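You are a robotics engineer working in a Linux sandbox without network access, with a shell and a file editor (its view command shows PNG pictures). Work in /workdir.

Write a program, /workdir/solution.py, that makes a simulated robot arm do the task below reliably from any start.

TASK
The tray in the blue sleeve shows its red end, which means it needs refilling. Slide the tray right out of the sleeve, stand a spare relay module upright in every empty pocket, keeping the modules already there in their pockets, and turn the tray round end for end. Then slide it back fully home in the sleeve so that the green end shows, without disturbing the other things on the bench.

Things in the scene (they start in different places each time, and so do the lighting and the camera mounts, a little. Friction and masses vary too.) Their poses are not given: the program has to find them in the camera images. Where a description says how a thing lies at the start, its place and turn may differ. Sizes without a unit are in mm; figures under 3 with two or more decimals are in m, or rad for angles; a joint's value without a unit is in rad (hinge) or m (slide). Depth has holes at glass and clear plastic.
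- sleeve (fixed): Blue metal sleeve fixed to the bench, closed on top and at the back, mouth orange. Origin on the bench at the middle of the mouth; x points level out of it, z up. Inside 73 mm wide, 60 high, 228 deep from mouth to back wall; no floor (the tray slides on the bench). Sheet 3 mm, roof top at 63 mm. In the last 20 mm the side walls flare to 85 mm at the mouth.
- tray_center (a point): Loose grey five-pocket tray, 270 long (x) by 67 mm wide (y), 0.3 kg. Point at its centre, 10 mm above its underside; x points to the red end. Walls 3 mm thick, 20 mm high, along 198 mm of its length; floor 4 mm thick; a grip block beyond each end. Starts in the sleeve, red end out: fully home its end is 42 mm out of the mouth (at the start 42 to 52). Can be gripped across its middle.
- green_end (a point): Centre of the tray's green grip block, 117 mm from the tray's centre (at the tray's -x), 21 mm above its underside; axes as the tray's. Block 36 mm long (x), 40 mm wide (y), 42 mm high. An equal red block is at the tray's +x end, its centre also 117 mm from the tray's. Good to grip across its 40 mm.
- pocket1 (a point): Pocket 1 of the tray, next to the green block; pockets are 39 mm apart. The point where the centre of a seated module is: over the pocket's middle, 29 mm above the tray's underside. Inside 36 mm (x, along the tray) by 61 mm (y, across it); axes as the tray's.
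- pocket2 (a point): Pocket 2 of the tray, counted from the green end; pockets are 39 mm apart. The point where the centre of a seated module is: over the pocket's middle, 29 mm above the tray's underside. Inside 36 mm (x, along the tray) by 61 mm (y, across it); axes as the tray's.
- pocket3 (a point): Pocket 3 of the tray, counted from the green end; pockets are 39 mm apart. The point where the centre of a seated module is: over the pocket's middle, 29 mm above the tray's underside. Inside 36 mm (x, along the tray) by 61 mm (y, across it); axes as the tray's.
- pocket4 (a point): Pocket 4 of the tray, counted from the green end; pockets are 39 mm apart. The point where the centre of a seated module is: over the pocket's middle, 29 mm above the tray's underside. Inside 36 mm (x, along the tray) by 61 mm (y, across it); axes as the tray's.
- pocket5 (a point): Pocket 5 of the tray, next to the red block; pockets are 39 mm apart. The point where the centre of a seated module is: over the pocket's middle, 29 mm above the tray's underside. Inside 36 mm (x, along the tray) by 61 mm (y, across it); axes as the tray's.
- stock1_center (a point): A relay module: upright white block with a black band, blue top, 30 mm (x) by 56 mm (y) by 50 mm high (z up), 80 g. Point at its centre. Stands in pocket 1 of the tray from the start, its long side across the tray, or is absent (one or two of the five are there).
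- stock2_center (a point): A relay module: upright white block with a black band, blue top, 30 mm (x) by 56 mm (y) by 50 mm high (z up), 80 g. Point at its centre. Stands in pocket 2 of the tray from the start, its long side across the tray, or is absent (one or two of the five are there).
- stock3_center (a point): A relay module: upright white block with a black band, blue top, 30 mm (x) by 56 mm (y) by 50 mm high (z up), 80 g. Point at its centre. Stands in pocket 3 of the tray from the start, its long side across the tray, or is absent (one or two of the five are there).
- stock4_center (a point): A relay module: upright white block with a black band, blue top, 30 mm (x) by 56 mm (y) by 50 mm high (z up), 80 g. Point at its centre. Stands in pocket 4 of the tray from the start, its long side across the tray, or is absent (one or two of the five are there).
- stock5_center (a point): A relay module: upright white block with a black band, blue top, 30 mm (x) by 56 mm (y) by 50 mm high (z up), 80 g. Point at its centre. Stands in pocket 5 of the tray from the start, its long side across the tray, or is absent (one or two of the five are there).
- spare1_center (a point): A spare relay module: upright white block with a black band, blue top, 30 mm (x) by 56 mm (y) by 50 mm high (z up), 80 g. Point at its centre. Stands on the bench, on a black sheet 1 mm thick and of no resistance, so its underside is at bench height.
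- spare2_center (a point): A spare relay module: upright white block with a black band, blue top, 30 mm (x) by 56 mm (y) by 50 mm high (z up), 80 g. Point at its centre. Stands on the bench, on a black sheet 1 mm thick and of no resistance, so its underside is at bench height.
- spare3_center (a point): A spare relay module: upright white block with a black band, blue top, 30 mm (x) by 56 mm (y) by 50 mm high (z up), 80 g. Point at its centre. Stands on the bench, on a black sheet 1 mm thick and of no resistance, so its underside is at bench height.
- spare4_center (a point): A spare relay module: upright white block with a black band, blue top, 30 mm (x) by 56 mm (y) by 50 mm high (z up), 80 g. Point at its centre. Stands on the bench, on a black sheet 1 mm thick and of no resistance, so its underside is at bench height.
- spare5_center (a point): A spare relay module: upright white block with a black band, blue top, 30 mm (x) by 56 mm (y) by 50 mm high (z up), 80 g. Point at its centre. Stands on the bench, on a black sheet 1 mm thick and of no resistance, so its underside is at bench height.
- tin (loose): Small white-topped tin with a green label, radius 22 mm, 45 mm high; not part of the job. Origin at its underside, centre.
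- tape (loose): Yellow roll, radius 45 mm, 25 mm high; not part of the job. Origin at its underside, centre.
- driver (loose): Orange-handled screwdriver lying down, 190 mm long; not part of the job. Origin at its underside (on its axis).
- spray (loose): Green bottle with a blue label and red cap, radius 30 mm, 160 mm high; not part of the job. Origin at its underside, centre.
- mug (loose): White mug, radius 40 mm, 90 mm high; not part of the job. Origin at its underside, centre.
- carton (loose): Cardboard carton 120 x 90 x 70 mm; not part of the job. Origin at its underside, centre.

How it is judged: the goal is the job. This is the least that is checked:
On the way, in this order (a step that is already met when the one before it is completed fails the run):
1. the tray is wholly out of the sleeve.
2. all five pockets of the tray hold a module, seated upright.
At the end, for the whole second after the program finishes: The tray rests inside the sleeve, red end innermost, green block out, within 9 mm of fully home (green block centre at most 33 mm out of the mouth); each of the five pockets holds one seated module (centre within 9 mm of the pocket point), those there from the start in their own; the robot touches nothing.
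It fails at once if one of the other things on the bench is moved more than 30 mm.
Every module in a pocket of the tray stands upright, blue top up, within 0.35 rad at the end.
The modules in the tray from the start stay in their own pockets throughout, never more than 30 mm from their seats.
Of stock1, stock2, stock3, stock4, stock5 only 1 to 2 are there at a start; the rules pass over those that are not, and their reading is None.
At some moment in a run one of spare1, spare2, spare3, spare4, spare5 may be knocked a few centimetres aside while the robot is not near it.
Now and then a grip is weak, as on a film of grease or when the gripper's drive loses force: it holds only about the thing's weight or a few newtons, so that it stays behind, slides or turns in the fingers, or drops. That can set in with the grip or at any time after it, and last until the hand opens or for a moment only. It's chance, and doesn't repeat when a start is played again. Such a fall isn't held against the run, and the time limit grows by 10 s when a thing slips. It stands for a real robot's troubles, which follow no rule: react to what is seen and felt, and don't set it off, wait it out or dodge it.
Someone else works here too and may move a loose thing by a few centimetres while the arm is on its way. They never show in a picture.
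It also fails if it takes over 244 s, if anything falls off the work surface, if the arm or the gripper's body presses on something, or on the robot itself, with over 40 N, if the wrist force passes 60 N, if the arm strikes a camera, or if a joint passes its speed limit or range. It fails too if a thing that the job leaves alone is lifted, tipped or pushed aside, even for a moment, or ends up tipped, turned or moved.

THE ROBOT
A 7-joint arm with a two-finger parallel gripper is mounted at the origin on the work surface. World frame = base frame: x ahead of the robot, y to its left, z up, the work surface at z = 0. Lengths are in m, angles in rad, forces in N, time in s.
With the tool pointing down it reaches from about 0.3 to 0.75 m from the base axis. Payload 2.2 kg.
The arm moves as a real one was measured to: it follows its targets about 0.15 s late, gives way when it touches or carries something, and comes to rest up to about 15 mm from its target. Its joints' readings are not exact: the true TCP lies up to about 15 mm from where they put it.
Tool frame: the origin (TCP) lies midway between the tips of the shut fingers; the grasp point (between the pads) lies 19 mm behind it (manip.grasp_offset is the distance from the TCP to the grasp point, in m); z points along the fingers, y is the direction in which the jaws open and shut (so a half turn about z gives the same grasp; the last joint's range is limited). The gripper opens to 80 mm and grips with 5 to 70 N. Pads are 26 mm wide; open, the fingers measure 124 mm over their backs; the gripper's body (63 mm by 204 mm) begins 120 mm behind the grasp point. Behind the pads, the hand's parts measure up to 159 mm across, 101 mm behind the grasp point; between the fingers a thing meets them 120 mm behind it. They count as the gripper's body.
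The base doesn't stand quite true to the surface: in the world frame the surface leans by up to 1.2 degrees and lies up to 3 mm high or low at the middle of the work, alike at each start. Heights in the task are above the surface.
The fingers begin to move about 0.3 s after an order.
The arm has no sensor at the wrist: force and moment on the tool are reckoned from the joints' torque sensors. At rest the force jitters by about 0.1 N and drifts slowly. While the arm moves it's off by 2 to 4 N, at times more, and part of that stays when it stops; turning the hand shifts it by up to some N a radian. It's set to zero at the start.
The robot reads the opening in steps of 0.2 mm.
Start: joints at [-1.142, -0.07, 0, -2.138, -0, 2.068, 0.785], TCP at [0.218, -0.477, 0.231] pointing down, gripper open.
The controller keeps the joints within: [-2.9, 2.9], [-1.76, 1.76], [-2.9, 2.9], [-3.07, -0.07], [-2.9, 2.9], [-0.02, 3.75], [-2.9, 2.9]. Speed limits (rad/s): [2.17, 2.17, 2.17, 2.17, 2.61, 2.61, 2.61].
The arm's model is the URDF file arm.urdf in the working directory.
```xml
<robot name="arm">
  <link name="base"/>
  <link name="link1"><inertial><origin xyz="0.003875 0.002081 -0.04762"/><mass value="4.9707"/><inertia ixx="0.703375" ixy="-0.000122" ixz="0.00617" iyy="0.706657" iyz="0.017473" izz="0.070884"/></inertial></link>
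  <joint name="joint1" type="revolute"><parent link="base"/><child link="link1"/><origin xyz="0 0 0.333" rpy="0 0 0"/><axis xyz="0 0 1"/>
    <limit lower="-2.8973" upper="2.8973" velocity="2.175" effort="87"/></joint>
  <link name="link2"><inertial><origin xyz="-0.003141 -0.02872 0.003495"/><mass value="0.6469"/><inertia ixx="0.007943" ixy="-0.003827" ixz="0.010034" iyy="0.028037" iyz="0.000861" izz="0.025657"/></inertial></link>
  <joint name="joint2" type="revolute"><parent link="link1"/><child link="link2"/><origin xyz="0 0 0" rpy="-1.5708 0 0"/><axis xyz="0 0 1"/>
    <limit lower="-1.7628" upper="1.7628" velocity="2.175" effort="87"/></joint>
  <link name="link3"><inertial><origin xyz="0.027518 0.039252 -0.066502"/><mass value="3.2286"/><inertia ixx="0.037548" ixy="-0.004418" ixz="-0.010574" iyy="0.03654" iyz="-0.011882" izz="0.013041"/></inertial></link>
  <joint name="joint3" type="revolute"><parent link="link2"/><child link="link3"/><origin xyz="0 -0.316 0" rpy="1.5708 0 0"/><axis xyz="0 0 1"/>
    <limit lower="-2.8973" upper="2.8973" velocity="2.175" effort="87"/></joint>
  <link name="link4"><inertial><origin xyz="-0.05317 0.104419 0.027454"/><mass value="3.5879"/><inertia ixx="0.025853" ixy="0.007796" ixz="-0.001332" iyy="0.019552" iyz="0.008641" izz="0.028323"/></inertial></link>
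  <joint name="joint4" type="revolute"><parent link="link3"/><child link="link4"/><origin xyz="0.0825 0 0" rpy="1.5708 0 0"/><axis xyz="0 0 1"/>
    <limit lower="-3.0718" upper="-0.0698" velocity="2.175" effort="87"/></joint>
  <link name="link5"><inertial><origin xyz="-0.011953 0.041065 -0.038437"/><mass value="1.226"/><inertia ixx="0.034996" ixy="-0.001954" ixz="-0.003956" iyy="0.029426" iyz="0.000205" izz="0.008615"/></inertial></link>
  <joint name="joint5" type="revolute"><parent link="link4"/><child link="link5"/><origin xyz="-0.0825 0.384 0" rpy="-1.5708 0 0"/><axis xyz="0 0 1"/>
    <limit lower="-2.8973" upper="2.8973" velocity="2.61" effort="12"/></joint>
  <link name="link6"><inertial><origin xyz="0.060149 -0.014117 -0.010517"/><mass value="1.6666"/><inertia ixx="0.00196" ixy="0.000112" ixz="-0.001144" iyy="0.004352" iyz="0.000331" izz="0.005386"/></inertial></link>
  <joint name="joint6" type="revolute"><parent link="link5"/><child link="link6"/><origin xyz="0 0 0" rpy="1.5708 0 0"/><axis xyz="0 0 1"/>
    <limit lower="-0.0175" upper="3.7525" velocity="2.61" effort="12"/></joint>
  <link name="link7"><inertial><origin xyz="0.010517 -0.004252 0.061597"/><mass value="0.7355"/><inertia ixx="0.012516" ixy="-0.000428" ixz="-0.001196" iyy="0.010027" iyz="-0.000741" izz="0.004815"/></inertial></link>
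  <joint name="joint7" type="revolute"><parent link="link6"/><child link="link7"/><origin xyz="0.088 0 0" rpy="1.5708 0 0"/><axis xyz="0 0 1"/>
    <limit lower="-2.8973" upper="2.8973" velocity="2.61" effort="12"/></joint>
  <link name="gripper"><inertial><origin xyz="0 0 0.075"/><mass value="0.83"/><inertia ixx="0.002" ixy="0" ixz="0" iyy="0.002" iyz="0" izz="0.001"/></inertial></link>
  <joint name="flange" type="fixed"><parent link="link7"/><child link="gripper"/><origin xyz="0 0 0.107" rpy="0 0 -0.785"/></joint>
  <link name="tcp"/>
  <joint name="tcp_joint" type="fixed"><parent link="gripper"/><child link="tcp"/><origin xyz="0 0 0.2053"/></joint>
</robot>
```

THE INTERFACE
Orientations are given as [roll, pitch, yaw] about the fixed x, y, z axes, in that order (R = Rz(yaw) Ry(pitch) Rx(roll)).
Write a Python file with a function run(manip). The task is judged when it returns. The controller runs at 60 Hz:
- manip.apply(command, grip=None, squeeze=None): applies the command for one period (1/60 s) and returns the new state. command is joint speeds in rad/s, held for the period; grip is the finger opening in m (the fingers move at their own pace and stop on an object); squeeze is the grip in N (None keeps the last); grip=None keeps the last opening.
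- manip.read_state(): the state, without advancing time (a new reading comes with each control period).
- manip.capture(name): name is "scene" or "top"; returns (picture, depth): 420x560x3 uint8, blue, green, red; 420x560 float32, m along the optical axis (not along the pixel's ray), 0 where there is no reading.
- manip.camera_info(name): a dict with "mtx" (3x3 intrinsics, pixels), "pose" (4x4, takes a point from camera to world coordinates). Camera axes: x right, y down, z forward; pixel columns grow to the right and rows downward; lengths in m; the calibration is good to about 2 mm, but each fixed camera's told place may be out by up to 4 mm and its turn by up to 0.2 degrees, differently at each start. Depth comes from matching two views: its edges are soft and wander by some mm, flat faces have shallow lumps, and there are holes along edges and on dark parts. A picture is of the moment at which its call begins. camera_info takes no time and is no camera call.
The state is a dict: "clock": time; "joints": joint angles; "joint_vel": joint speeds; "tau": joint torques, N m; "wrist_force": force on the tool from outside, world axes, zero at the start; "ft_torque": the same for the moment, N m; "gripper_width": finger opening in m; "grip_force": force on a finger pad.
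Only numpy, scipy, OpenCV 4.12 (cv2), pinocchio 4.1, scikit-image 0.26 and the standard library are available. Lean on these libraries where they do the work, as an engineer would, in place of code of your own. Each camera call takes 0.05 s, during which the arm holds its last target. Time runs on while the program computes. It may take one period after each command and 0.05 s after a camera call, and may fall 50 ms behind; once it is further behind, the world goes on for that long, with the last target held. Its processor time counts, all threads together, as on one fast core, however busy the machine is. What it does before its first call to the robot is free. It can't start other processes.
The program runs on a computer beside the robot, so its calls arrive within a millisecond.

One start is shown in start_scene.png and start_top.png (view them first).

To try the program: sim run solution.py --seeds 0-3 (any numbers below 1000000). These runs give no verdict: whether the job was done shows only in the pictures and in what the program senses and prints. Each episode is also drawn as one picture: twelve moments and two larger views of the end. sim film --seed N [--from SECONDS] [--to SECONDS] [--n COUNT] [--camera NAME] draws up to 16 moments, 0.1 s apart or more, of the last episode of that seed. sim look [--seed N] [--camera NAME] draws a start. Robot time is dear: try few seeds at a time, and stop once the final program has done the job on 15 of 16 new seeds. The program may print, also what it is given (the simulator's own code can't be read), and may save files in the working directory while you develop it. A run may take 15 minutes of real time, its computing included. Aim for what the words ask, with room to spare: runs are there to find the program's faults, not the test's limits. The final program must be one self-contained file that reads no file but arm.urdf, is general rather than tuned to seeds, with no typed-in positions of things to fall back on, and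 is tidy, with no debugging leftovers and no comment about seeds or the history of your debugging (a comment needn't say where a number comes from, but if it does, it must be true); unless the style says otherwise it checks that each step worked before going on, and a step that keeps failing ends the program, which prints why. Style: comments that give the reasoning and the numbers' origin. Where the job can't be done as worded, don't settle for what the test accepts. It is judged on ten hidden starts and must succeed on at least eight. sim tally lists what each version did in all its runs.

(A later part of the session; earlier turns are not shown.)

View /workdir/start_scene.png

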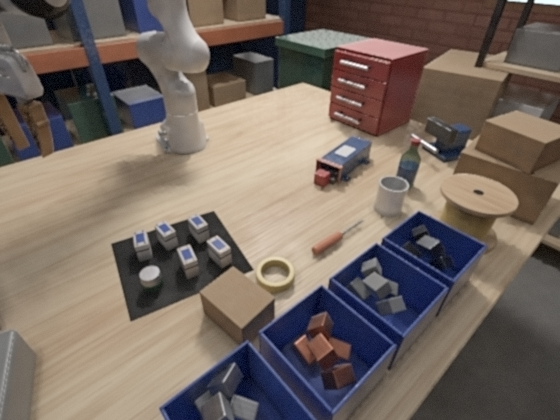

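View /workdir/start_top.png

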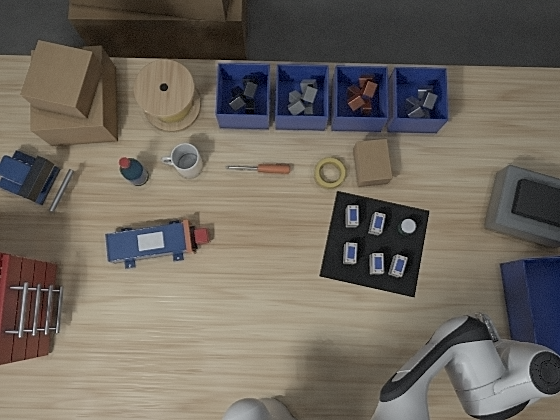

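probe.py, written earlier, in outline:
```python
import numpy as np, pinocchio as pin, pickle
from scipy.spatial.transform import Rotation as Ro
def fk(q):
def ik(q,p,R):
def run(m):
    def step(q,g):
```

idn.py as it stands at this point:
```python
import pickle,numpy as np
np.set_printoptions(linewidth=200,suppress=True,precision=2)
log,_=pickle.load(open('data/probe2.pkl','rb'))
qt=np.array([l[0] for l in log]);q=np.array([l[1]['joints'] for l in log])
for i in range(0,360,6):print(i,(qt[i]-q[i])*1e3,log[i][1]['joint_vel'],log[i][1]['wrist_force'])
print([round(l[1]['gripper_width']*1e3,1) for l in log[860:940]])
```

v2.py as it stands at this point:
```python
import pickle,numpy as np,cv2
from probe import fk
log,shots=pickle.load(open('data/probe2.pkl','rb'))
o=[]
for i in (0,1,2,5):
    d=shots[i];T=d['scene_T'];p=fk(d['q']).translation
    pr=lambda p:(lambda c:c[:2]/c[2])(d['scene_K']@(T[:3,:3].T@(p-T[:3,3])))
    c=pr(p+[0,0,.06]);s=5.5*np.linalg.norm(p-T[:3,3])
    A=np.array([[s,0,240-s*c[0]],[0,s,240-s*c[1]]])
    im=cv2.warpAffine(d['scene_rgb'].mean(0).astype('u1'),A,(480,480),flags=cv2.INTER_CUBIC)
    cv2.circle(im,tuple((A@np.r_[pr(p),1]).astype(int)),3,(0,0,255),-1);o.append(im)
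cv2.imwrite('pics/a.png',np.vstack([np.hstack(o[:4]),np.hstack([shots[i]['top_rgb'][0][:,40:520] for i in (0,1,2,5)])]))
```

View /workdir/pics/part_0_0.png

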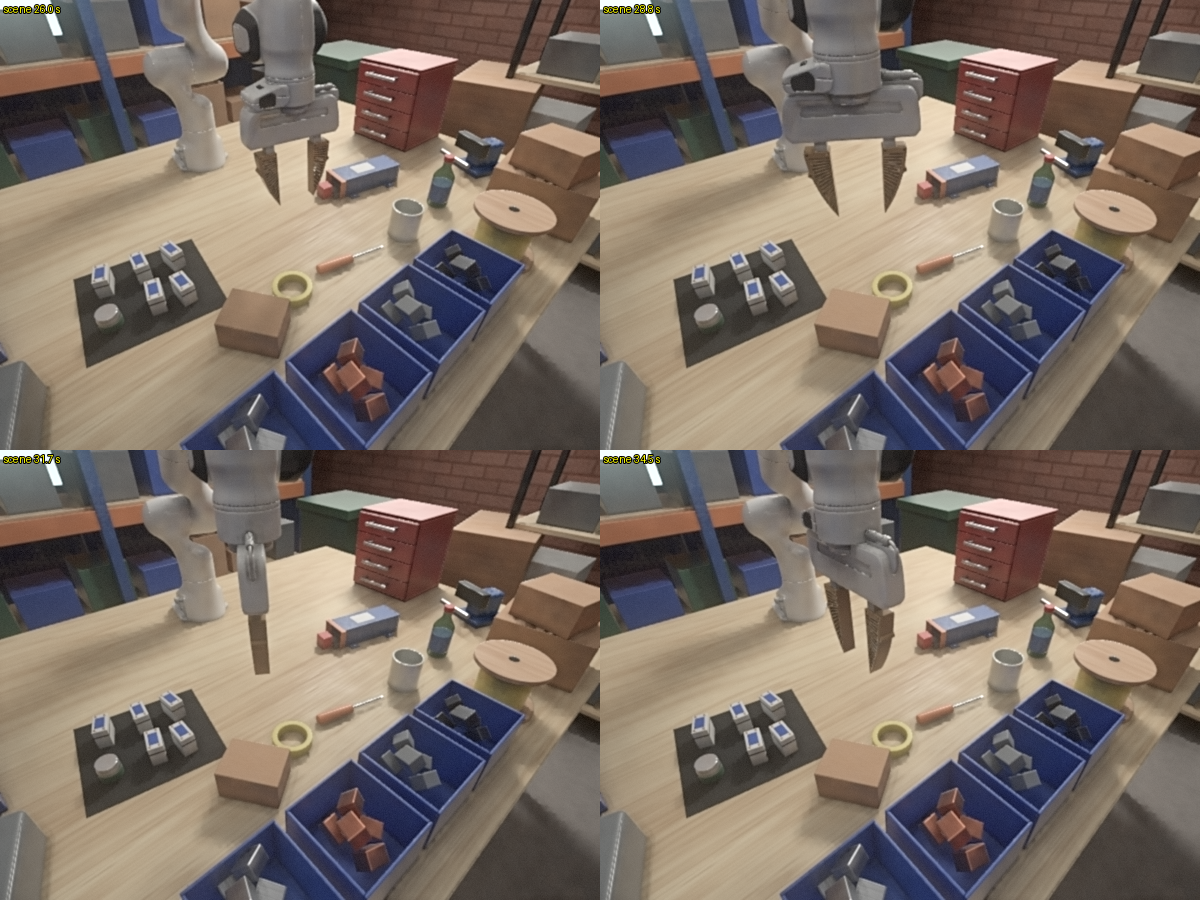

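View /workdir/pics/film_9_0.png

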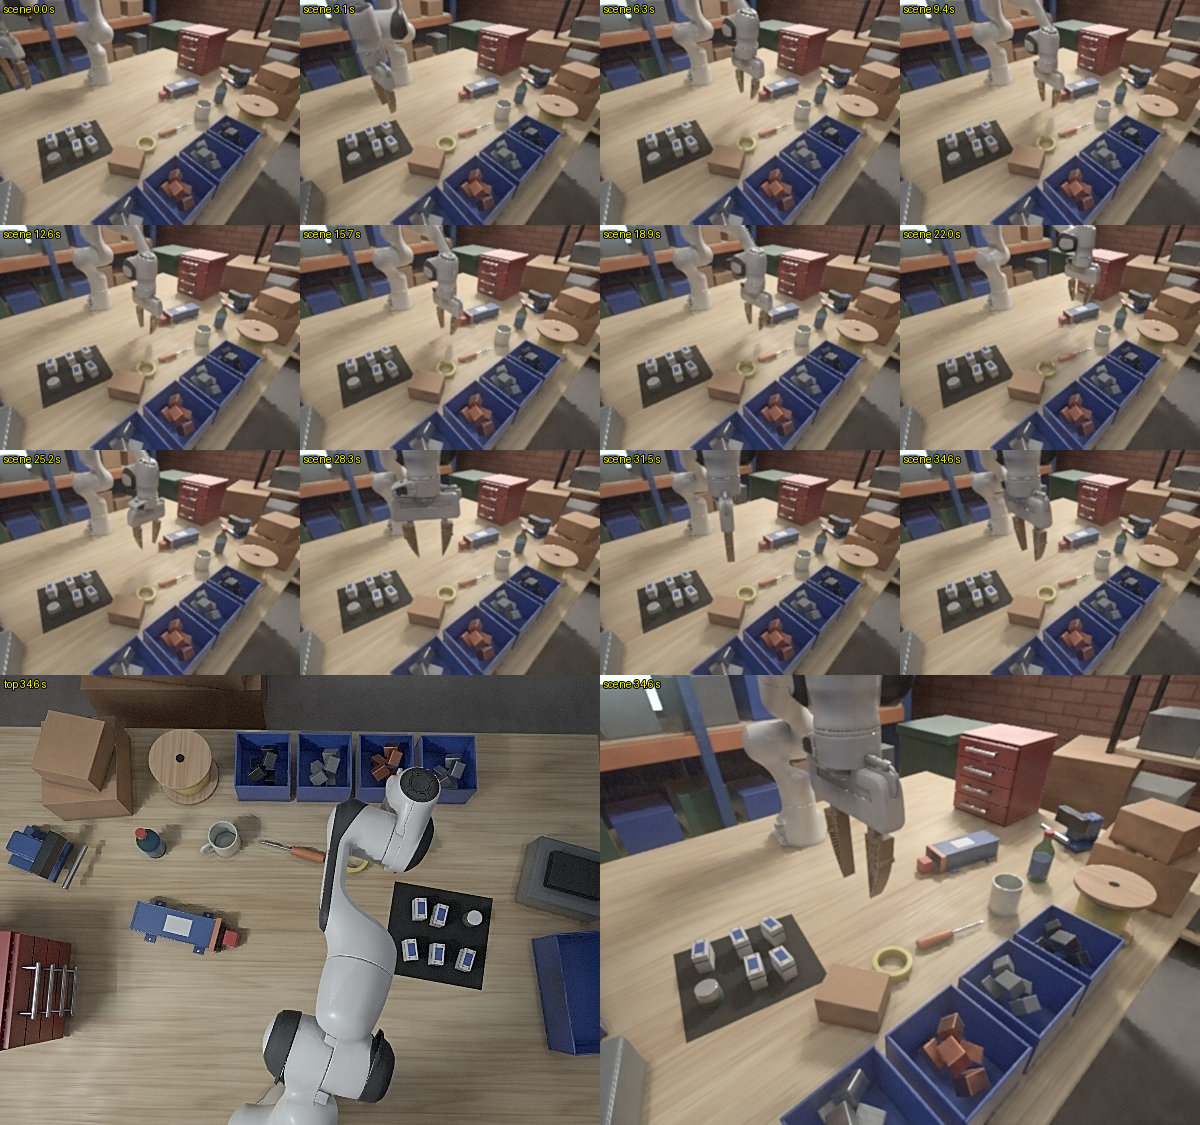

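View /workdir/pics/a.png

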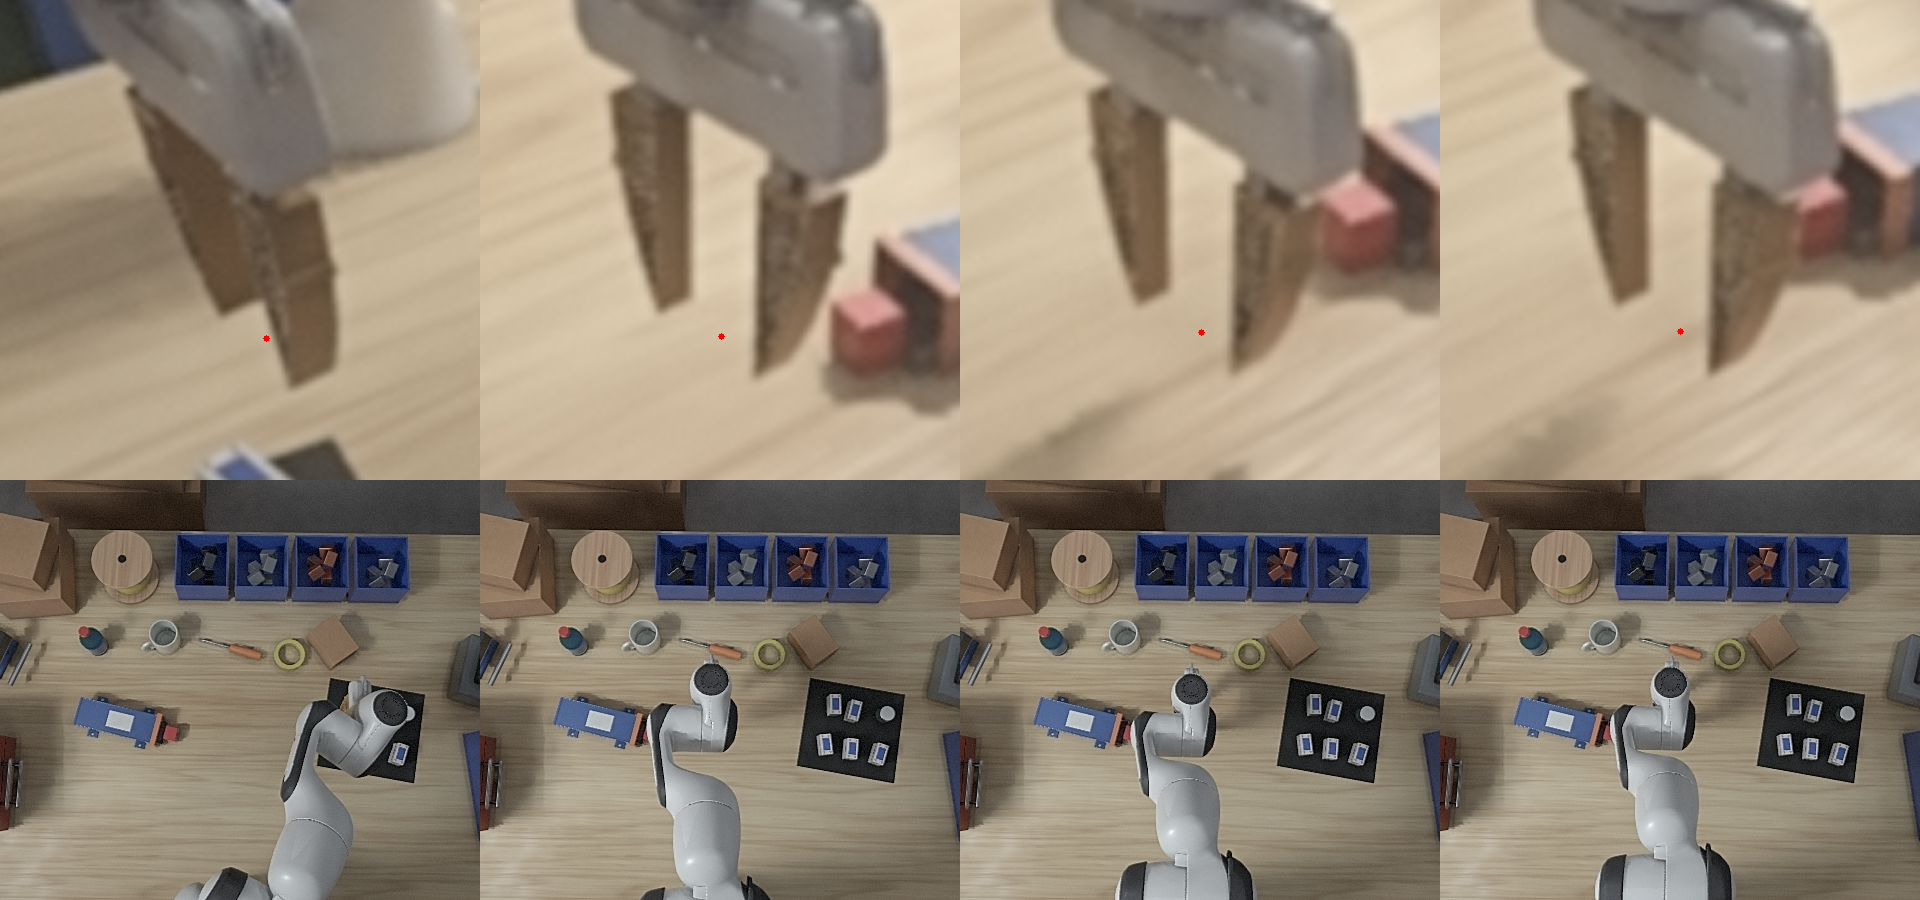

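```bash
cd /workdir; cat > idn.py <<'E'
import pickle,numpy as np,pinocchio as pin
from probe import M,D,F
from scipy.signal import savgol_filter as sg
np.set_printoptions(linewidth=200,suppress=True,precision=3)
log,_=pickle.load(open('data/probe2.pkl','rb'))
qt=np.array([l[0] for l in log]);q=np.array([l[1]['joints'] for l in log])
v=sg(q,7,3,1,1/60,axis=0);a=sg(q,9,3,2,1/60,axis=0)
Kq=np.diag([40,30,50,25,35,25,10.]);Dq=np.diag([4,6,5,5,3,2,1.])
Js=np.array([pin.computeFrameJacobian(M,D,x,M.getFrameId('gripper'),pin.LOCAL_WORLD_ALIGNED) for x in q])
Jt=np.array([pin.computeFrameJacobian(M,D,x,F,pin.LOCAL_WORLD_ALIGNED) for x in q])
dyn=np.array([pin.rnea(M,D,*x).copy()-pin.computeGeneralizedGravity(M,D,x[0]) for x in zip(q,v,a)])
from scipy.optimize import least_squares
n=np.arange(len(q))
for name,J in (('flange',Js),('tcp',Jt)):
  def tau(p):
    qd=np.stack([np.interp(n-p[0],n,qt[:,j]) for j in range(7)],1);e=qd-q
    f=np.repeat(p[1:3],3)*np.einsum('nij,nj->ni',J,e)-np.repeat(p[3:5],3)*np.einsum('nij,nj->ni',J,v)
    return e@Kq-v@Dq+np.einsum('nij,ni->nj',J,f)
  def res(p):
    return (tau(p)-dyn-p[5:12]*np.sign(v)-p[12:19]*v-p[19]*a)[abs(v)>.02]
  r=least_squares(res,np.r_[1,750,15,37,2,np.ones(7)*.5,np.zeros(7),.1]);print(name,r.x,r.fun.std())
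  T=tau(r.x)
  for i in np.where((abs(v).max(1)<.003))[0][::45]:print(T[i])
E
python3 idn.py
cat > v3.py <<'E'
import pickle,numpy as np,cv2,warnings
warnings.simplefilter('ignore')
from probe import fk
log,shots=pickle.load(open('data/probe2.pkl','rb'))
def cloud(d,n):
    z=np.nanmean(np.where(d[n+'_d']>0,d[n+'_d'],np.nan),0);K=d[n+'_K'];T=d[n+'_T']
    v,u=np.mgrid[:420,:560]
    return np.stack([(u-K[0,2])/K[0,0]*z,(v-K[1,2])/K[1,1]*z,z],-1)@T[:3,:3].T+T[:3,3]
rows=[]
for d in shots[:3]:
    T=fk(d['q']);P=((cloud(d,'scene')-T.translation)@T.rotation).reshape(-1,3)*1e3;C=d['scene_rgb'][0].reshape(-1,3)
    k=(abs(P[:,0])<60)&(abs(P[:,1])<120)&(P[:,2]<25)&(P[:,2]>-200);P=P[k];C=C[k]
    o=[]
    for a,b,c in ((1,2,0),(0,2,1)):
        im=np.full((600,660,3),255,'u1')
        for g in range(-200,121,20):
            cv2.line(im,(330+int(g*2.5),0),(330+int(g*2.5),600),(200,)*3 if g else (0,0,0));cv2.line(im,(0,520+int(g*2.5)),(660,520+int(g*2.5)),(200,)*3 if g else (0,0,0))
        col=cv2.applyColorMap(np.clip(128+P[:,c]*(5 if c==0 else 1.3),0,255).astype('u1'),cv2.COLORMAP_JET)[:,0]
        for p,cc in zip(P,col):cv2.circle(im,(int(330+2.5*p[a]),int(520+2.5*p[b])),2,cc.tolist(),-1)
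        o.append(im)
    rows.append(np.vstack(o))
cv2.imwrite('pics/a.png',np.hstack(rows))
E
python3 v3.py
```

View /workdir/pics/a.png

```text
flange [  -1.252  205.347   -1.754   20.16    -0.325    0.825    0.948    0.228    0.335 1034.69     0.696    0.109    4.98    -1.693    0.765    3.593 -289.237    2.196    0.986    0.122] 0.2051800090613987
[ 0.004 -0.029  0.003  0.17   0.001  0.029  0.   ]
[ 0.807  0.299 -0.864 -0.106 -0.011  0.743  0.111]
[ 0.917 -0.991 -0.821 -0.523 -0.011  0.734  0.116]
[ 0.902 -0.077 -0.834  0.002 -0.016  0.703  0.116]
[ 0.738 -0.052 -0.696  0.063 -0.015  0.69   0.105]
[-0.267 -0.077 -0.006 -0.002  0.022  0.692 -0.143]
[-0.268 -0.077 -0.007 -0.001  0.022  0.693 -0.143]
[-0.271  0.318 -0.011  0.616  0.023  0.19  -0.143]
[-0.268 -0.907 -0.008 -0.46   0.023  0.627 -0.143]
[-0.268 -0.908 -0.009 -0.46   0.022  0.627 -0.143]
[-0.267 -0.908 -0.007 -0.46   0.022  0.626 -0.143]
[ 0.794 -0.849 -0.722  0.644 -0.008 -0.532  0.118]
[-0.777 -0.956  0.649 -0.54   0.016  0.663 -0.148]
[-0.58   0.553  0.719  1.278 -0.025 -0.665  0.113]
[-0.58   0.541  0.718  1.293 -0.025 -0.614  0.113]
[-0.732  0.542  0.529  1.289 -0.021 -0.614 -0.141]
tcp [   -3.368    90.101    -3.071     8.262    -0.7       0.761     0.638    -0.151     0.163 -1287.101     0.806     0.097     5.782    -0.906     1.502     4.215   521.355     2.675     1.299
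     0.145] 0.2563383824201942
[ 0.01  -0.006  0.004  0.136  0.002  0.036  0.002]
[ 0.794  0.135 -0.876  0.091 -0.021  0.868  0.094]
[ 0.876 -0.766 -0.863 -0.396 -0.014  0.807  0.1  ]
[ 0.851 -0.129 -0.885  0.155 -0.024  0.808  0.1  ]
[ 0.701 -0.108 -0.733  0.204 -0.023  0.796  0.09 ]
[-0.235 -0.128  0.024  0.149  0.029  0.795 -0.123]
[-0.235 -0.128  0.023  0.15   0.029  0.796 -0.123]
[-0.237  0.225  0.021  0.585  0.029  0.249 -0.123]
[-0.234 -0.723  0.024 -0.329  0.029  0.677 -0.123]
[-0.235 -0.724  0.024 -0.329  0.029  0.677 -0.123]
[-0.228 -0.725  0.027 -0.326  0.03   0.676 -0.122]
[ 0.746 -0.475 -0.769  0.308 -0.017 -0.635  0.101]
[-0.746 -0.738  0.681 -0.419  0.023  0.726 -0.127]
[-0.446  0.521  0.834  1.15  -0.01  -0.714  0.096]
[-0.446  0.513  0.833  1.168 -0.01  -0.654  0.095]
[-0.586  0.513  0.645  1.165 -0.004 -0.655 -0.12 ]
```

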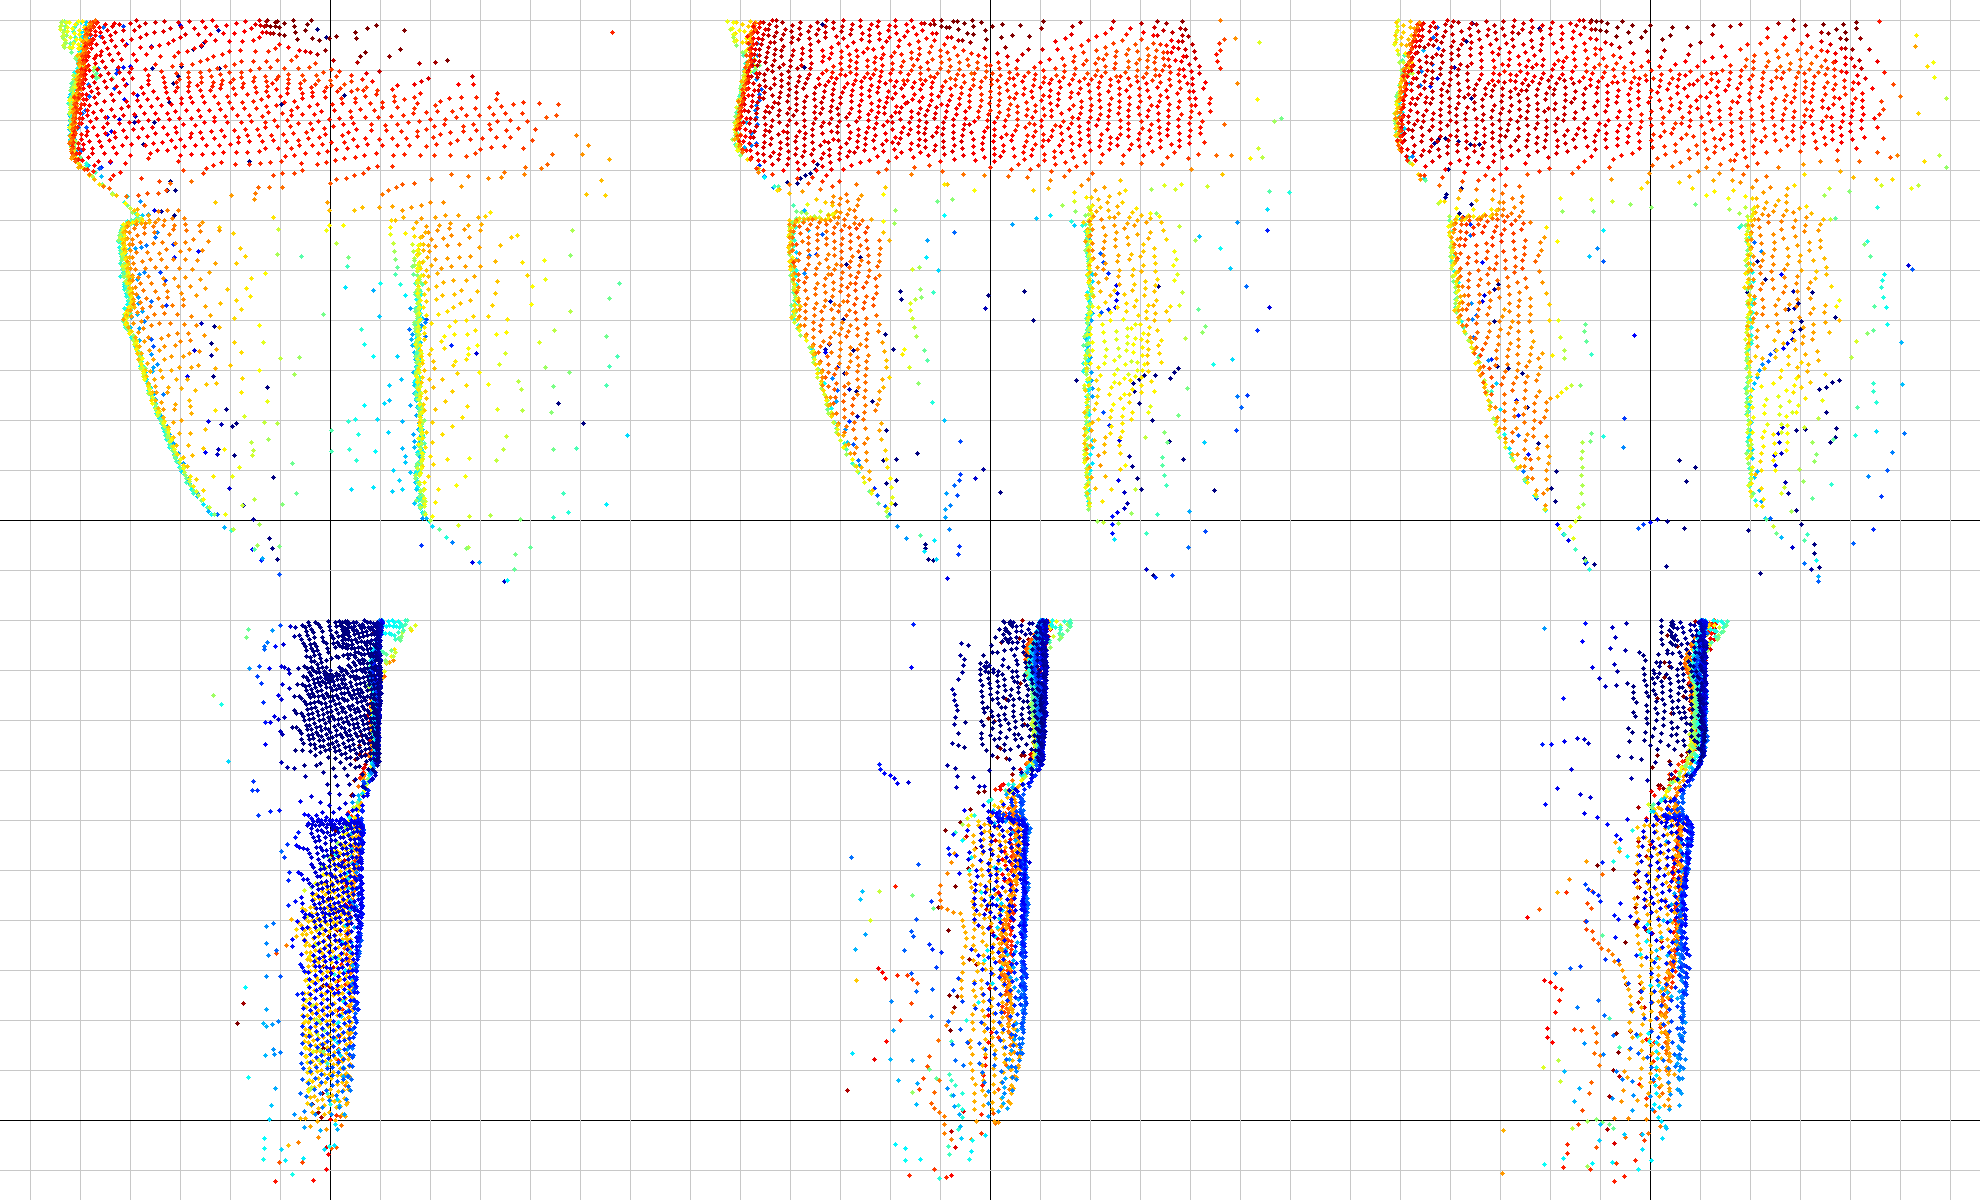

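```bash
cd /workdir; sed -n '1,/^def run/p' probe.py > probe2.py; cat >> probe2.py <<'E'
    qt=np.array([-1.142,-0.07,0,-2.138,0,2.068,0.785]);log=[]
    def step(q):
        nonlocal qt
        s=m.apply((q-qt)*60);qt=q;log.append((qt,s))
    q0=qt;q1=ik(qt,np.array([.45,-.1,.25]),Ro.from_euler('xyz',[np.pi,0,0]).as_matrix())
    for s in np.linspace(0,1,120):step(q0+(q1-q0)*s**3*(10-15*s+6*s*s))
    rng=np.random.default_rng(0)
    for k in range(22):
        q0=qt;q2=q1+rng.uniform(-1,1,7)*np.array([.05,.05,.05,.05,.1,.1,.1]);n=rng.integers(8,30)
        for s in np.linspace(0,1,n):step(q0+(q2-q0)*s)
        for _ in range(rng.integers(0,30)):step(q2)
    pickle.dump(log,open('data/dyn%.4f.pkl'%m.camera_info('top')['pose'][0][3],'wb'))
E
sim run probe2.py --seeds 1-2; ls data; which gcc g++ cc; python3 -c "import numba"
```

```bash
cd /workdir; cat > idn.py <<'E'
import pickle,glob,numpy as np,pinocchio as pin
from probe import M,D,F
from scipy.ndimage import gaussian_filter1d as gf, minimum_filter1d as mf
from scipy.optimize import least_squares
np.set_printoptions(linewidth=200,suppress=True,precision=3)
for f in sorted(glob.glob('data/dyn*')):
  log=pickle.load(open(f,'rb'))
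  qt=np.array([l[0] for l in log]);q=np.array([l[1]['joints'] for l in log]);tm=np.array([l[1]['tau'] for l in log]);vm=np.array([l[1]['joint_vel'] for l in log])
  v=np.gradient(q,1/60,axis=0);a=np.zeros_like(q);a[1:-1]=np.diff(q,2,axis=0)*3600
  dyn=np.array([pin.rnea(M,D,*x).copy()-pin.computeGeneralizedGravity(M,D,x[0]) for x in zip(q,v,a)])
  n=np.arange(len(q));ok=mf(abs(v),5,axis=0)>.01
  print('vel lag',[np.std(np.roll(v,k,0)-vm).round(4) for k in range(-1,4)])
  for name in ('link7','gripper','tcp'):
    J=np.array([pin.computeFrameJacobian(M,D,x,M.getFrameId(name),pin.LOCAL_WORLD_ALIGNED) for x in q])
    def tau(p):
      qd=np.stack([np.interp(n-p[0],n,qt[:,j]) for j in range(7)],1);e=qd-q
      f=np.repeat(p[1:3],3)*np.einsum('nij,nj->ni',J,e)-np.repeat(p[3:5],3)*np.einsum('nij,nj->ni',J,v)
      return e*p[20:27]+np.einsum('nij,ni->nj',J,f)
    def res(p):
      return gf(tau(p)-dyn-p[5:12]*np.sign(v)-p[12:19]*v-p[19]*a,1,axis=0)[ok]/p[20:27].mean()*30
    r=least_squares(res,np.r_[1.3,750,15,37,2,np.ones(7)*.5,np.ones(7)*4,.1,40,30,50,25,35,25,10.]);x=r.x;print(name,x[:5],'F',x[5:12],'D',x[12:19],x[19],'K',x[20:],r.fun.std())
E
python3 idn.py
```

```text
seed 1: ran (15.68 s)
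  peaks (forces smoothed over 0.04 s; joint_speed as a share of its limit): {'wrist_N': 5.24, 'joint_speed': 0.4}
seed 2: ran (15.68 s)
  peaks (forces smoothed over 0.04 s; joint_speed as a share of its limit): {'wrist_N': 5.24, 'joint_speed': 0.4}
seed 1 drawn, picture: /workdir/pics/film_11_1.png
seed 2 drawn, picture: /workdir/pics/film_11_2.png
2 run
dyn0.3047.pkl
dyn0.3087.pkl
probe.pkl
probe2.pkl
seed0.npz
seed1.npz
seed2.npz
seed3.npz
seed4.npz
seed5.npz
seed6.npz
seed7.npz
which: no gcc in (/usr/local/sbin:/usr/local/bin:/usr/sbin:/usr/bin:/sbin:/bin)
which: no g++ in (/usr/local/sbin:/usr/local/bin:/usr/sbin:/usr/bin:/sbin:/bin)
which: no cc in (/usr/local/sbin:/usr/local/bin:/usr/sbin:/usr/bin:/sbin:/bin)
Traceback (most recent call last):
  File "<string>", line 1, in <module>
    import numba
ModuleNotFoundError: No module named 'numba'
```

```text
vel lag [np.float64(0.017), np.float64(0.0025), np.float64(0.017), np.float64(0.0332), np.float64(0.0486)]
link7 [    5.336 -1575.257   -19.963  -365.378     6.692] F [13.325 13.516  9.5    2.477 51.285 16.416  6.51 ] D [154.046 177.923 139.762  74.857 225.669  74.979  27.207] -0.10191329577422734 K [1262.499 1259.785 1129.159  475.354 2885.387  941.918  366.748] 0.19338874190345326
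gripper [  4.936 312.129   9.867 -73.901   3.489] F [ 4.485  4.153  2.9    1.19  14.235  4.793  2.032] D [46.421 43.039 43.132 31.371 69.056 22.048  8.374] 0.17068256517131616 K [368.512 260.159 308.112 177.646 791.617 250.716 102.867] 0.18269994445227808
tcp [   5.232 -220.962   35.89  -144.021   10.545] F [ 6.526  6.762  3.535  2.529 28.507  8.83   4.319] D [ 64.091  59.901  54.618  57.702 140.254  45.445  17.18 ] 0.03865223204711009 K [ 554.785  474.893  417.235  346.483 1598.205  456.325  225.754] 0.17685033471443948
vel lag [np.float64(0.017), np.float64(0.0025), np.float64(0.017), np.float64(0.0332), np.float64(0.0486)]
link7 [    5.337 -1587.87    -20.724  -367.574     6.65 ] F [13.386 13.587  9.624  2.527 51.479 16.485  6.522] D [154.858 178.895 140.226  74.942 226.53   75.357  27.279] -0.10291763833213671 K [1268.627 1266.931 1136.448  476.568 2896.963  946.451  367.947] 0.19332173612153877
gripper [  4.935 311.803   9.718 -74.023   3.472] F [ 4.489  4.157  2.92   1.197 14.237  4.795  2.029] D [46.475 43.094 43.118 31.352 69.081 22.077  8.368] 0.1710496544183381 K [368.835 260.504 308.695 177.606 791.833 250.934 102.818] 0.18264972735835772
tcp [   5.233 -220.021   35.611 -143.918   10.506] F [ 6.525  6.764  3.554  2.543 28.493  8.829  4.311] D [ 64.081  59.914  54.531  57.587 140.199  45.469  17.151] 0.038544054456220375 K [ 554.746  474.977  417.443  346.085 1597.619  456.462  225.425] 0.17683136726317966
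```

```bash
cd /workdir; python3 - <<'E'
s=open('idn.py').read()
s=s.replace("e=qd-q\n","al=np.exp(-1/abs(p[20]));qd=lfilter([1-al],[1,-al],qd-qd[0],axis=0)+qd[0];e=qd-q\n").replace("e*p[20:27]","e*np.array([40,30,50,25,35,25,10.])").replace("/p[20:27].mean()*30","").replace(".1,40,30,50,25,35,25,10.])",".1,1])").replace("import pickle","from scipy.signal import lfilter\nimport pickle").replace("dyn*'))","dyn*'))[:1]")
open('idn.py','w').write(s)
E
python3 idn.py; python3 - <<'E'
import pickle,numpy as np
np.set_printoptions(linewidth=200,suppress=True,precision=1)
log=pickle.load(open('/workdir/data/dyn0.3047.pkl','rb'))
q0=log[120][0]
for l in log[190:270]:print((l[0]-q0)*1e3,(l[1]['joints']-q0)*1e3)
E
```

```text
vel lag [np.float64(0.017), np.float64(0.0025), np.float64(0.017), np.float64(0.0332), np.float64(0.0486)]
link7 [  2.44  375.054  -0.319  17.825   0.433] F [0.495 1.152 0.702 0.193 0.617 0.411 0.156] D [7.64  8.932 5.967 5.372 3.795 2.87  0.918] -0.023373515265399766 K [-0.02] 0.522832669122521
gripper [  2.966 482.701   4.214  23.511   0.83 ] F [0.666 1.152 0.724 0.378 0.72  0.636 0.244] D [7.276 8.118 6.574 6.02  3.921 2.77  1.048] 0.02527742756423072 K [-0.005] 0.41187357408848013
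tcp [  1.934 258.849   0.969  15.362   0.336] F [0.475 0.797 0.418 0.534 0.927 0.982 0.226] D [7.183 4.441 6.126 4.345 5.175 3.966 1.066] 0.010302363339280552 K [0.014] 0.6662016279141931
[  6.2  30.2  16.1 -49.5  69.7 -58.1  41. ] [  7.2   1.6 -11.9 -58.9  51.4  22.5  25. ]
[  5.9  32.9  19.2 -49.5  70.1 -65.1  42. ] [  7.8   2.7  -9.1 -61.1  51.9  17.3  26. ]
[  5.5  35.5  22.3 -49.6  70.4 -72.2  43. ] [  8.3   4.   -6.2 -63.   52.3  12.   27.1]
[  5.1  38.2  25.4 -49.6  70.8 -79.2  44. ] [  8.7   5.4  -3.2 -64.7  52.7   6.4  28.3]
[  4.7  40.8  28.5 -49.7  71.1 -86.2  44.9] [  9.    7.   -0.2 -66.2  53.    0.7  29.5]
[  4.4  43.5  31.6 -49.7  71.5 -93.3  45.9] [  9.2   8.7   2.9 -67.4  53.4  -5.1  30.6]
[  4.4  43.5  31.6 -49.7  71.5 -93.3  45.9] [  9.3  10.7   6.  -68.5  53.7 -11.1  31.8]
[  4.4  43.5  31.6 -49.7  71.5 -93.3  45.9] [  9.3  12.7   9.2 -69.3  54.1 -17.3  32.9]
[  4.4  43.5  31.6 -49.7  71.5 -93.3  45.9] [  9.3  14.8  12.2 -70.   54.4 -23.5  34.1]
[  4.4  43.5  31.6 -49.7  71.5 -93.3  45.9] [  9.3  17.1  15.2 -70.5  54.7 -29.8  35.1]
[  4.4  43.5  31.6 -49.7  71.5 -93.3  45.9] [  9.3  19.4  18.1 -70.9  55.  -36.   36.2]
[  4.4  43.5  31.6 -49.7  71.5 -93.3  45.9] [  9.3  21.8  20.8 -71.2  55.3 -41.6  37.2]
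[  6.1  41.3  28.7 -47.4  62.3 -92.3  45.3] [  9.3  24.1  23.3 -71.3  55.4 -46.4  38.2]
[  7.9  39.1  25.9 -45.1  53.1 -91.3  44.6] [  9.3  26.4  25.4 -71.3  55.5 -50.2  39.1]
[  9.7  36.9  23.  -42.7  43.8 -90.3  44. ] [  9.3  28.4  27.2 -71.3  55.5 -52.9  39.8]
[ 11.5  34.8  20.1 -40.4  34.6 -89.3  43.3] [  9.3  30.3  28.7 -71.3  55.5 -54.9  40.4]
[ 13.2  32.6  17.2 -38.1  25.4 -88.2  42.7] [  9.3  31.9  29.7 -71.3  55.5 -56.2  40.8]
[ 15.   30.4  14.4 -35.7  16.2 -87.2  42. ] [  9.3  33.1  30.2 -71.3  55.5 -56.7  40.8]
[ 16.8  28.2  11.5 -33.4   7.  -86.2  41.3] [  9.3  34.   30.4 -71.1  55.5 -56.8  40.8]
[ 18.6  26.    8.6 -31.1  -2.2 -85.2  40.7] [  9.3  34.5  30.3 -70.5  55.4 -56.8  40.8]
[ 20.3  23.8   5.8 -28.7 -11.4 -84.2  40. ] [  9.3  34.6  29.9 -69.5  54.8 -56.8  40.8]
[ 22.1  21.6   2.9 -26.4 -20.6 -83.2  39.4] [  9.3  34.6  29.3 -67.9  53.2 -56.8  40.8]
[ 23.9  19.5   0.  -24.1 -29.9 -82.2  38.7] [  9.3  34.5  28.6 -65.6  50.5 -56.8  40.8]
[ 25.7  17.3  -2.8 -21.7 -39.1 -81.2  38.1] [  9.3  34.5  27.6 -62.7  46.8 -56.8  40.8]
[ 27.4  15.1  -5.7 -19.4 -48.3 -80.2  37.4] [  9.3  34.5  26.5 -59.3  42.1 -56.8  40.8]
[ 29.2  12.9  -8.6 -17.1 -57.5 -79.2  36.7] [  9.3  34.4  25.1 -55.4  36.5 -56.8  40.8]
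[ 31.   10.7 -11.4 -14.7 -66.7 -78.2  36.1] [  9.3  34.2  23.5 -51.4  30.3 -56.8  40.8]
[ 32.8   8.5 -14.3 -12.4 -75.9 -77.2  35.4] [  9.3  33.8  21.8 -47.1  23.5 -56.8  40.8]
[ 34.5   6.3 -17.2 -10.1 -85.1 -76.2  34.8] [  9.3  33.3  19.9 -42.8  16.2 -56.8  40.8]
[ 36.3   4.1 -20.   -7.7 -94.3 -75.1  34.1] [  9.3  32.6  18.  -38.5   8.6 -56.8  40.8]
[ 36.3   4.1 -20.   -7.7 -94.3 -75.1  34.1] [  9.3  31.7  15.9 -34.2   0.7 -56.8  40.8]
[ 36.3   4.1 -20.   -7.7 -94.3 -75.1  34.1] [  9.3  30.6  13.8 -30.1  -7.4 -56.8  40.8]
[ 36.3   4.1 -20.   -7.7 -94.3 -75.1  34.1] [  9.3  29.3  11.7 -26.1 -15.8 -56.8  40.8]
[ 36.3   4.1 -20.   -7.7 -94.3 -75.1  34.1] [  9.3  27.8   9.6 -22.3 -24.2 -56.8  40.8]
[ 36.3   4.1 -20.   -7.7 -94.3 -75.1  34.1] [  9.3  26.2   7.5 -18.7 -32.6 -56.8  40.8]
[ 36.3   4.1 -20.   -7.7 -94.3 -75.1  34.1] [  9.3  24.5   5.6 -15.5 -40.4 -56.8  40.8]
[ 36.3   4.1 -20.   -7.7 -94.3 -75.1  34.1] [  9.3  22.7   3.9 -12.7 -47.1 -56.8  40.8]
[ 36.3   4.1 -20.   -7.7 -94.3 -75.1  34.1] [  9.3  20.8   2.3 -10.5 -52.8 -56.8  40.8]
[ 36.3   4.1 -20.   -7.7 -94.3 -75.1  34.1] [  9.3  19.    1.1  -8.9 -57.4 -56.8  40.8]
[ 36.3   4.1 -20.   -7.7 -94.3 -75.1  34.1] [  9.4  17.3   0.1  -7.7 -61.2 -56.8  40.8]
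[ 36.3   4.1 -20.   -7.7 -94.3 -75.1  34.1] [  9.6  15.7  -0.7  -7.1 -64.2 -56.8  40.8]
[ 36.3   4.1 -20.   -7.7 -94.3 -75.1  34.1] [  9.8  14.3  -1.2  -6.9 -66.5 -56.8  40.8]
[ 36.3   4.1 -20.   -7.7 -94.3 -75.1  34.1] [ 10.1  13.   -1.5  -6.9 -68.4 -56.8  40.8]
[ 36.3   4.1 -20.   -7.7 -94.3 -75.1  34.1] [ 10.5  12.2  -1.7  -6.9 -69.9 -57.2  40.8]
[ 36.3   4.1 -20.   -7.7 -94.3 -75.1  34.1] [ 10.9  11.6  -1.7  -6.9 -71.1 -57.5  40.8]
[ 36.3   4.1 -20.   -7.7 -94.3 -75.1  34.1] [ 11.4  11.3  -1.7  -6.9 -72.1 -57.7  40.8]
[ 36.3   4.1 -20.   -7.7 -94.3 -75.1  34.1] [ 12.1  11.2  -1.7  -6.9 -72.8 -57.9  40.8]
[ 36.3   4.1 -20.   -7.7 -94.3 -75.1  34.1] [ 12.8  11.2  -1.7  -6.9 -73.4 -57.9  40.8]
[ 36.3   4.1 -20.   -7.7 -94.3 -75.1  34.1] [ 13.5  11.2  -1.7  -7.1 -74.  -57.9  40.8]
[ 36.3   4.1 -20.   -7.7 -94.3 -75.1  34.1] [ 14.1  11.2  -1.7  -7.3 -74.4 -57.9  40.8]
[ 35.2   3.4 -16.9  -5.2 -88.4 -70.4  34.3] [ 14.8  11.2  -1.7  -7.4 -74.8 -57.9  40.8]
[ 34.1   2.7 -13.7  -2.7 -82.4 -65.6  34.4] [ 15.3  11.2  -1.7  -7.6 -75.1 -57.9  40.8]
[ 32.9   2.  -10.5  -0.1 -76.4 -60.8  34.6] [ 15.8  11.2  -1.7  -7.8 -75.4 -57.9  40.8]
[ 31.8   1.3  -7.3   2.4 -70.4 -56.   34.8] [ 16.2  11.2  -1.7  -8.  -75.6 -57.9  40.8]
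[ 30.7   0.6  -4.2   5.  -64.5 -51.2  34.9] [ 16.6  11.2  -1.7  -8.  -75.7 -57.9  40.8]
[ 29.6  -0.2  -1.    7.5 -58.5 -46.4  35.1] [ 16.9  11.2  -1.7  -8.  -75.7 -57.9  40.8]
[ 28.4  -0.9   2.2  10.  -52.5 -41.7  35.3] [ 17.3  11.2  -1.7  -7.8 -75.7 -57.9  40.8]
[ 27.3  -1.6   5.3  12.6 -46.5 -36.9  35.4] [ 17.9  11.2  -1.7  -7.3 -75.7 -57.9  40.8]
[ 26.2  -2.3   8.5  15.1 -40.6 -32.1  35.6] [ 18.5  11.2  -1.7  -6.4 -75.7 -57.9  40.8]
[ 25.1  -3.   11.7  17.6 -34.6 -27.3  35.7] [ 19.4  11.2  -1.6  -5.1 -75.7 -57.9  40.8]
[ 23.9  -3.7  14.8  20.2 -28.6 -22.5  35.9] [ 20.3  11.2  -1.4  -3.2 -75.6 -57.8  40.8]
[ 22.8  -4.5  18.   22.7 -22.6 -17.7  36.1] [ 21.2  11.2  -0.9  -1.  -75.  -57.2  40.8]
[ 21.7  -5.2  21.2  25.3 -16.7 -13.   36.2] [ 22.   11.1  -0.1   1.6 -73.7 -56.   40.8]
[ 20.5  -5.9  24.4  27.8 -10.7  -8.2  36.4] [ 22.7  11.    1.    4.6 -71.7 -54.3  40.8]
[19.4 -6.6 27.5 30.3 -4.7 -3.4 36.6] [ 23.3  10.9   2.5   7.7 -68.9 -52.1  40.8]
[18.3 -7.3 30.7 32.9  1.3  1.4 36.7] [ 23.7  10.6   4.3  11.1 -65.6 -49.6  40.8]
[17.2 -8.  33.9 35.4  7.2  6.2 36.9] [ 24.   10.3   6.4  14.7 -61.7 -46.8  40.8]
[16.  -8.8 37.  37.9 13.2 11.  37. ] [ 24.2  10.    8.8  18.3 -57.4 -43.7  40.8]
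[14.9 -9.5 40.2 40.5 19.2 15.7 37.2] [ 24.3   9.5  11.3  21.9 -52.8 -40.4  40.8]
[ 13.8 -10.2  43.4  43.   25.2  20.5  37.4] [ 24.3   9.   14.1  25.6 -47.9 -37.   40.8]
[ 12.7 -10.9  46.6  45.5  31.1  25.3  37.5] [ 24.3   8.4  16.9  29.2 -42.8 -33.5  40.8]
[ 11.5 -11.6  49.7  48.1  37.1  30.1  37.7] [ 24.3   7.7  19.7  32.7 -37.5 -29.9  40.8]
[ 11.5 -11.6  49.7  48.1  37.1  30.1  37.7] [ 24.3   7.   22.5  36.2 -32.1 -26.1  40.8]
[ 11.5 -11.6  49.7  48.1  37.1  30.1  37.7] [ 24.3   6.2  25.3  39.5 -26.6 -22.3  40.8]
[ 11.5 -11.6  49.7  48.1  37.1  30.1  37.7] [ 24.3   5.4  28.   42.7 -21.1 -18.4  40.8]
[ 11.5 -11.6  49.7  48.1  37.1  30.1  37.7] [ 24.3   4.6  30.7  45.8 -15.5 -14.3  40.8]
[ 11.5 -11.6  49.7  48.1  37.1  30.1  37.7] [ 24.3   3.7  33.3  48.7 -10.  -10.4  40.8]
[ 11.5 -11.6  49.7  48.1  37.1  30.1  37.7] [24.3  2.9 35.7 51.5 -4.9 -6.9 40.8]
[ 11.5 -11.6  49.7  48.1  37.1  30.1  37.7] [24.3  2.  37.9 53.9 -0.5 -4.1 40.8]
[ 11.5 -11.6  49.7  48.1  37.1  30.1  37.7] [24.3  1.2 39.8 56.   3.2 -2.  40.8]
```

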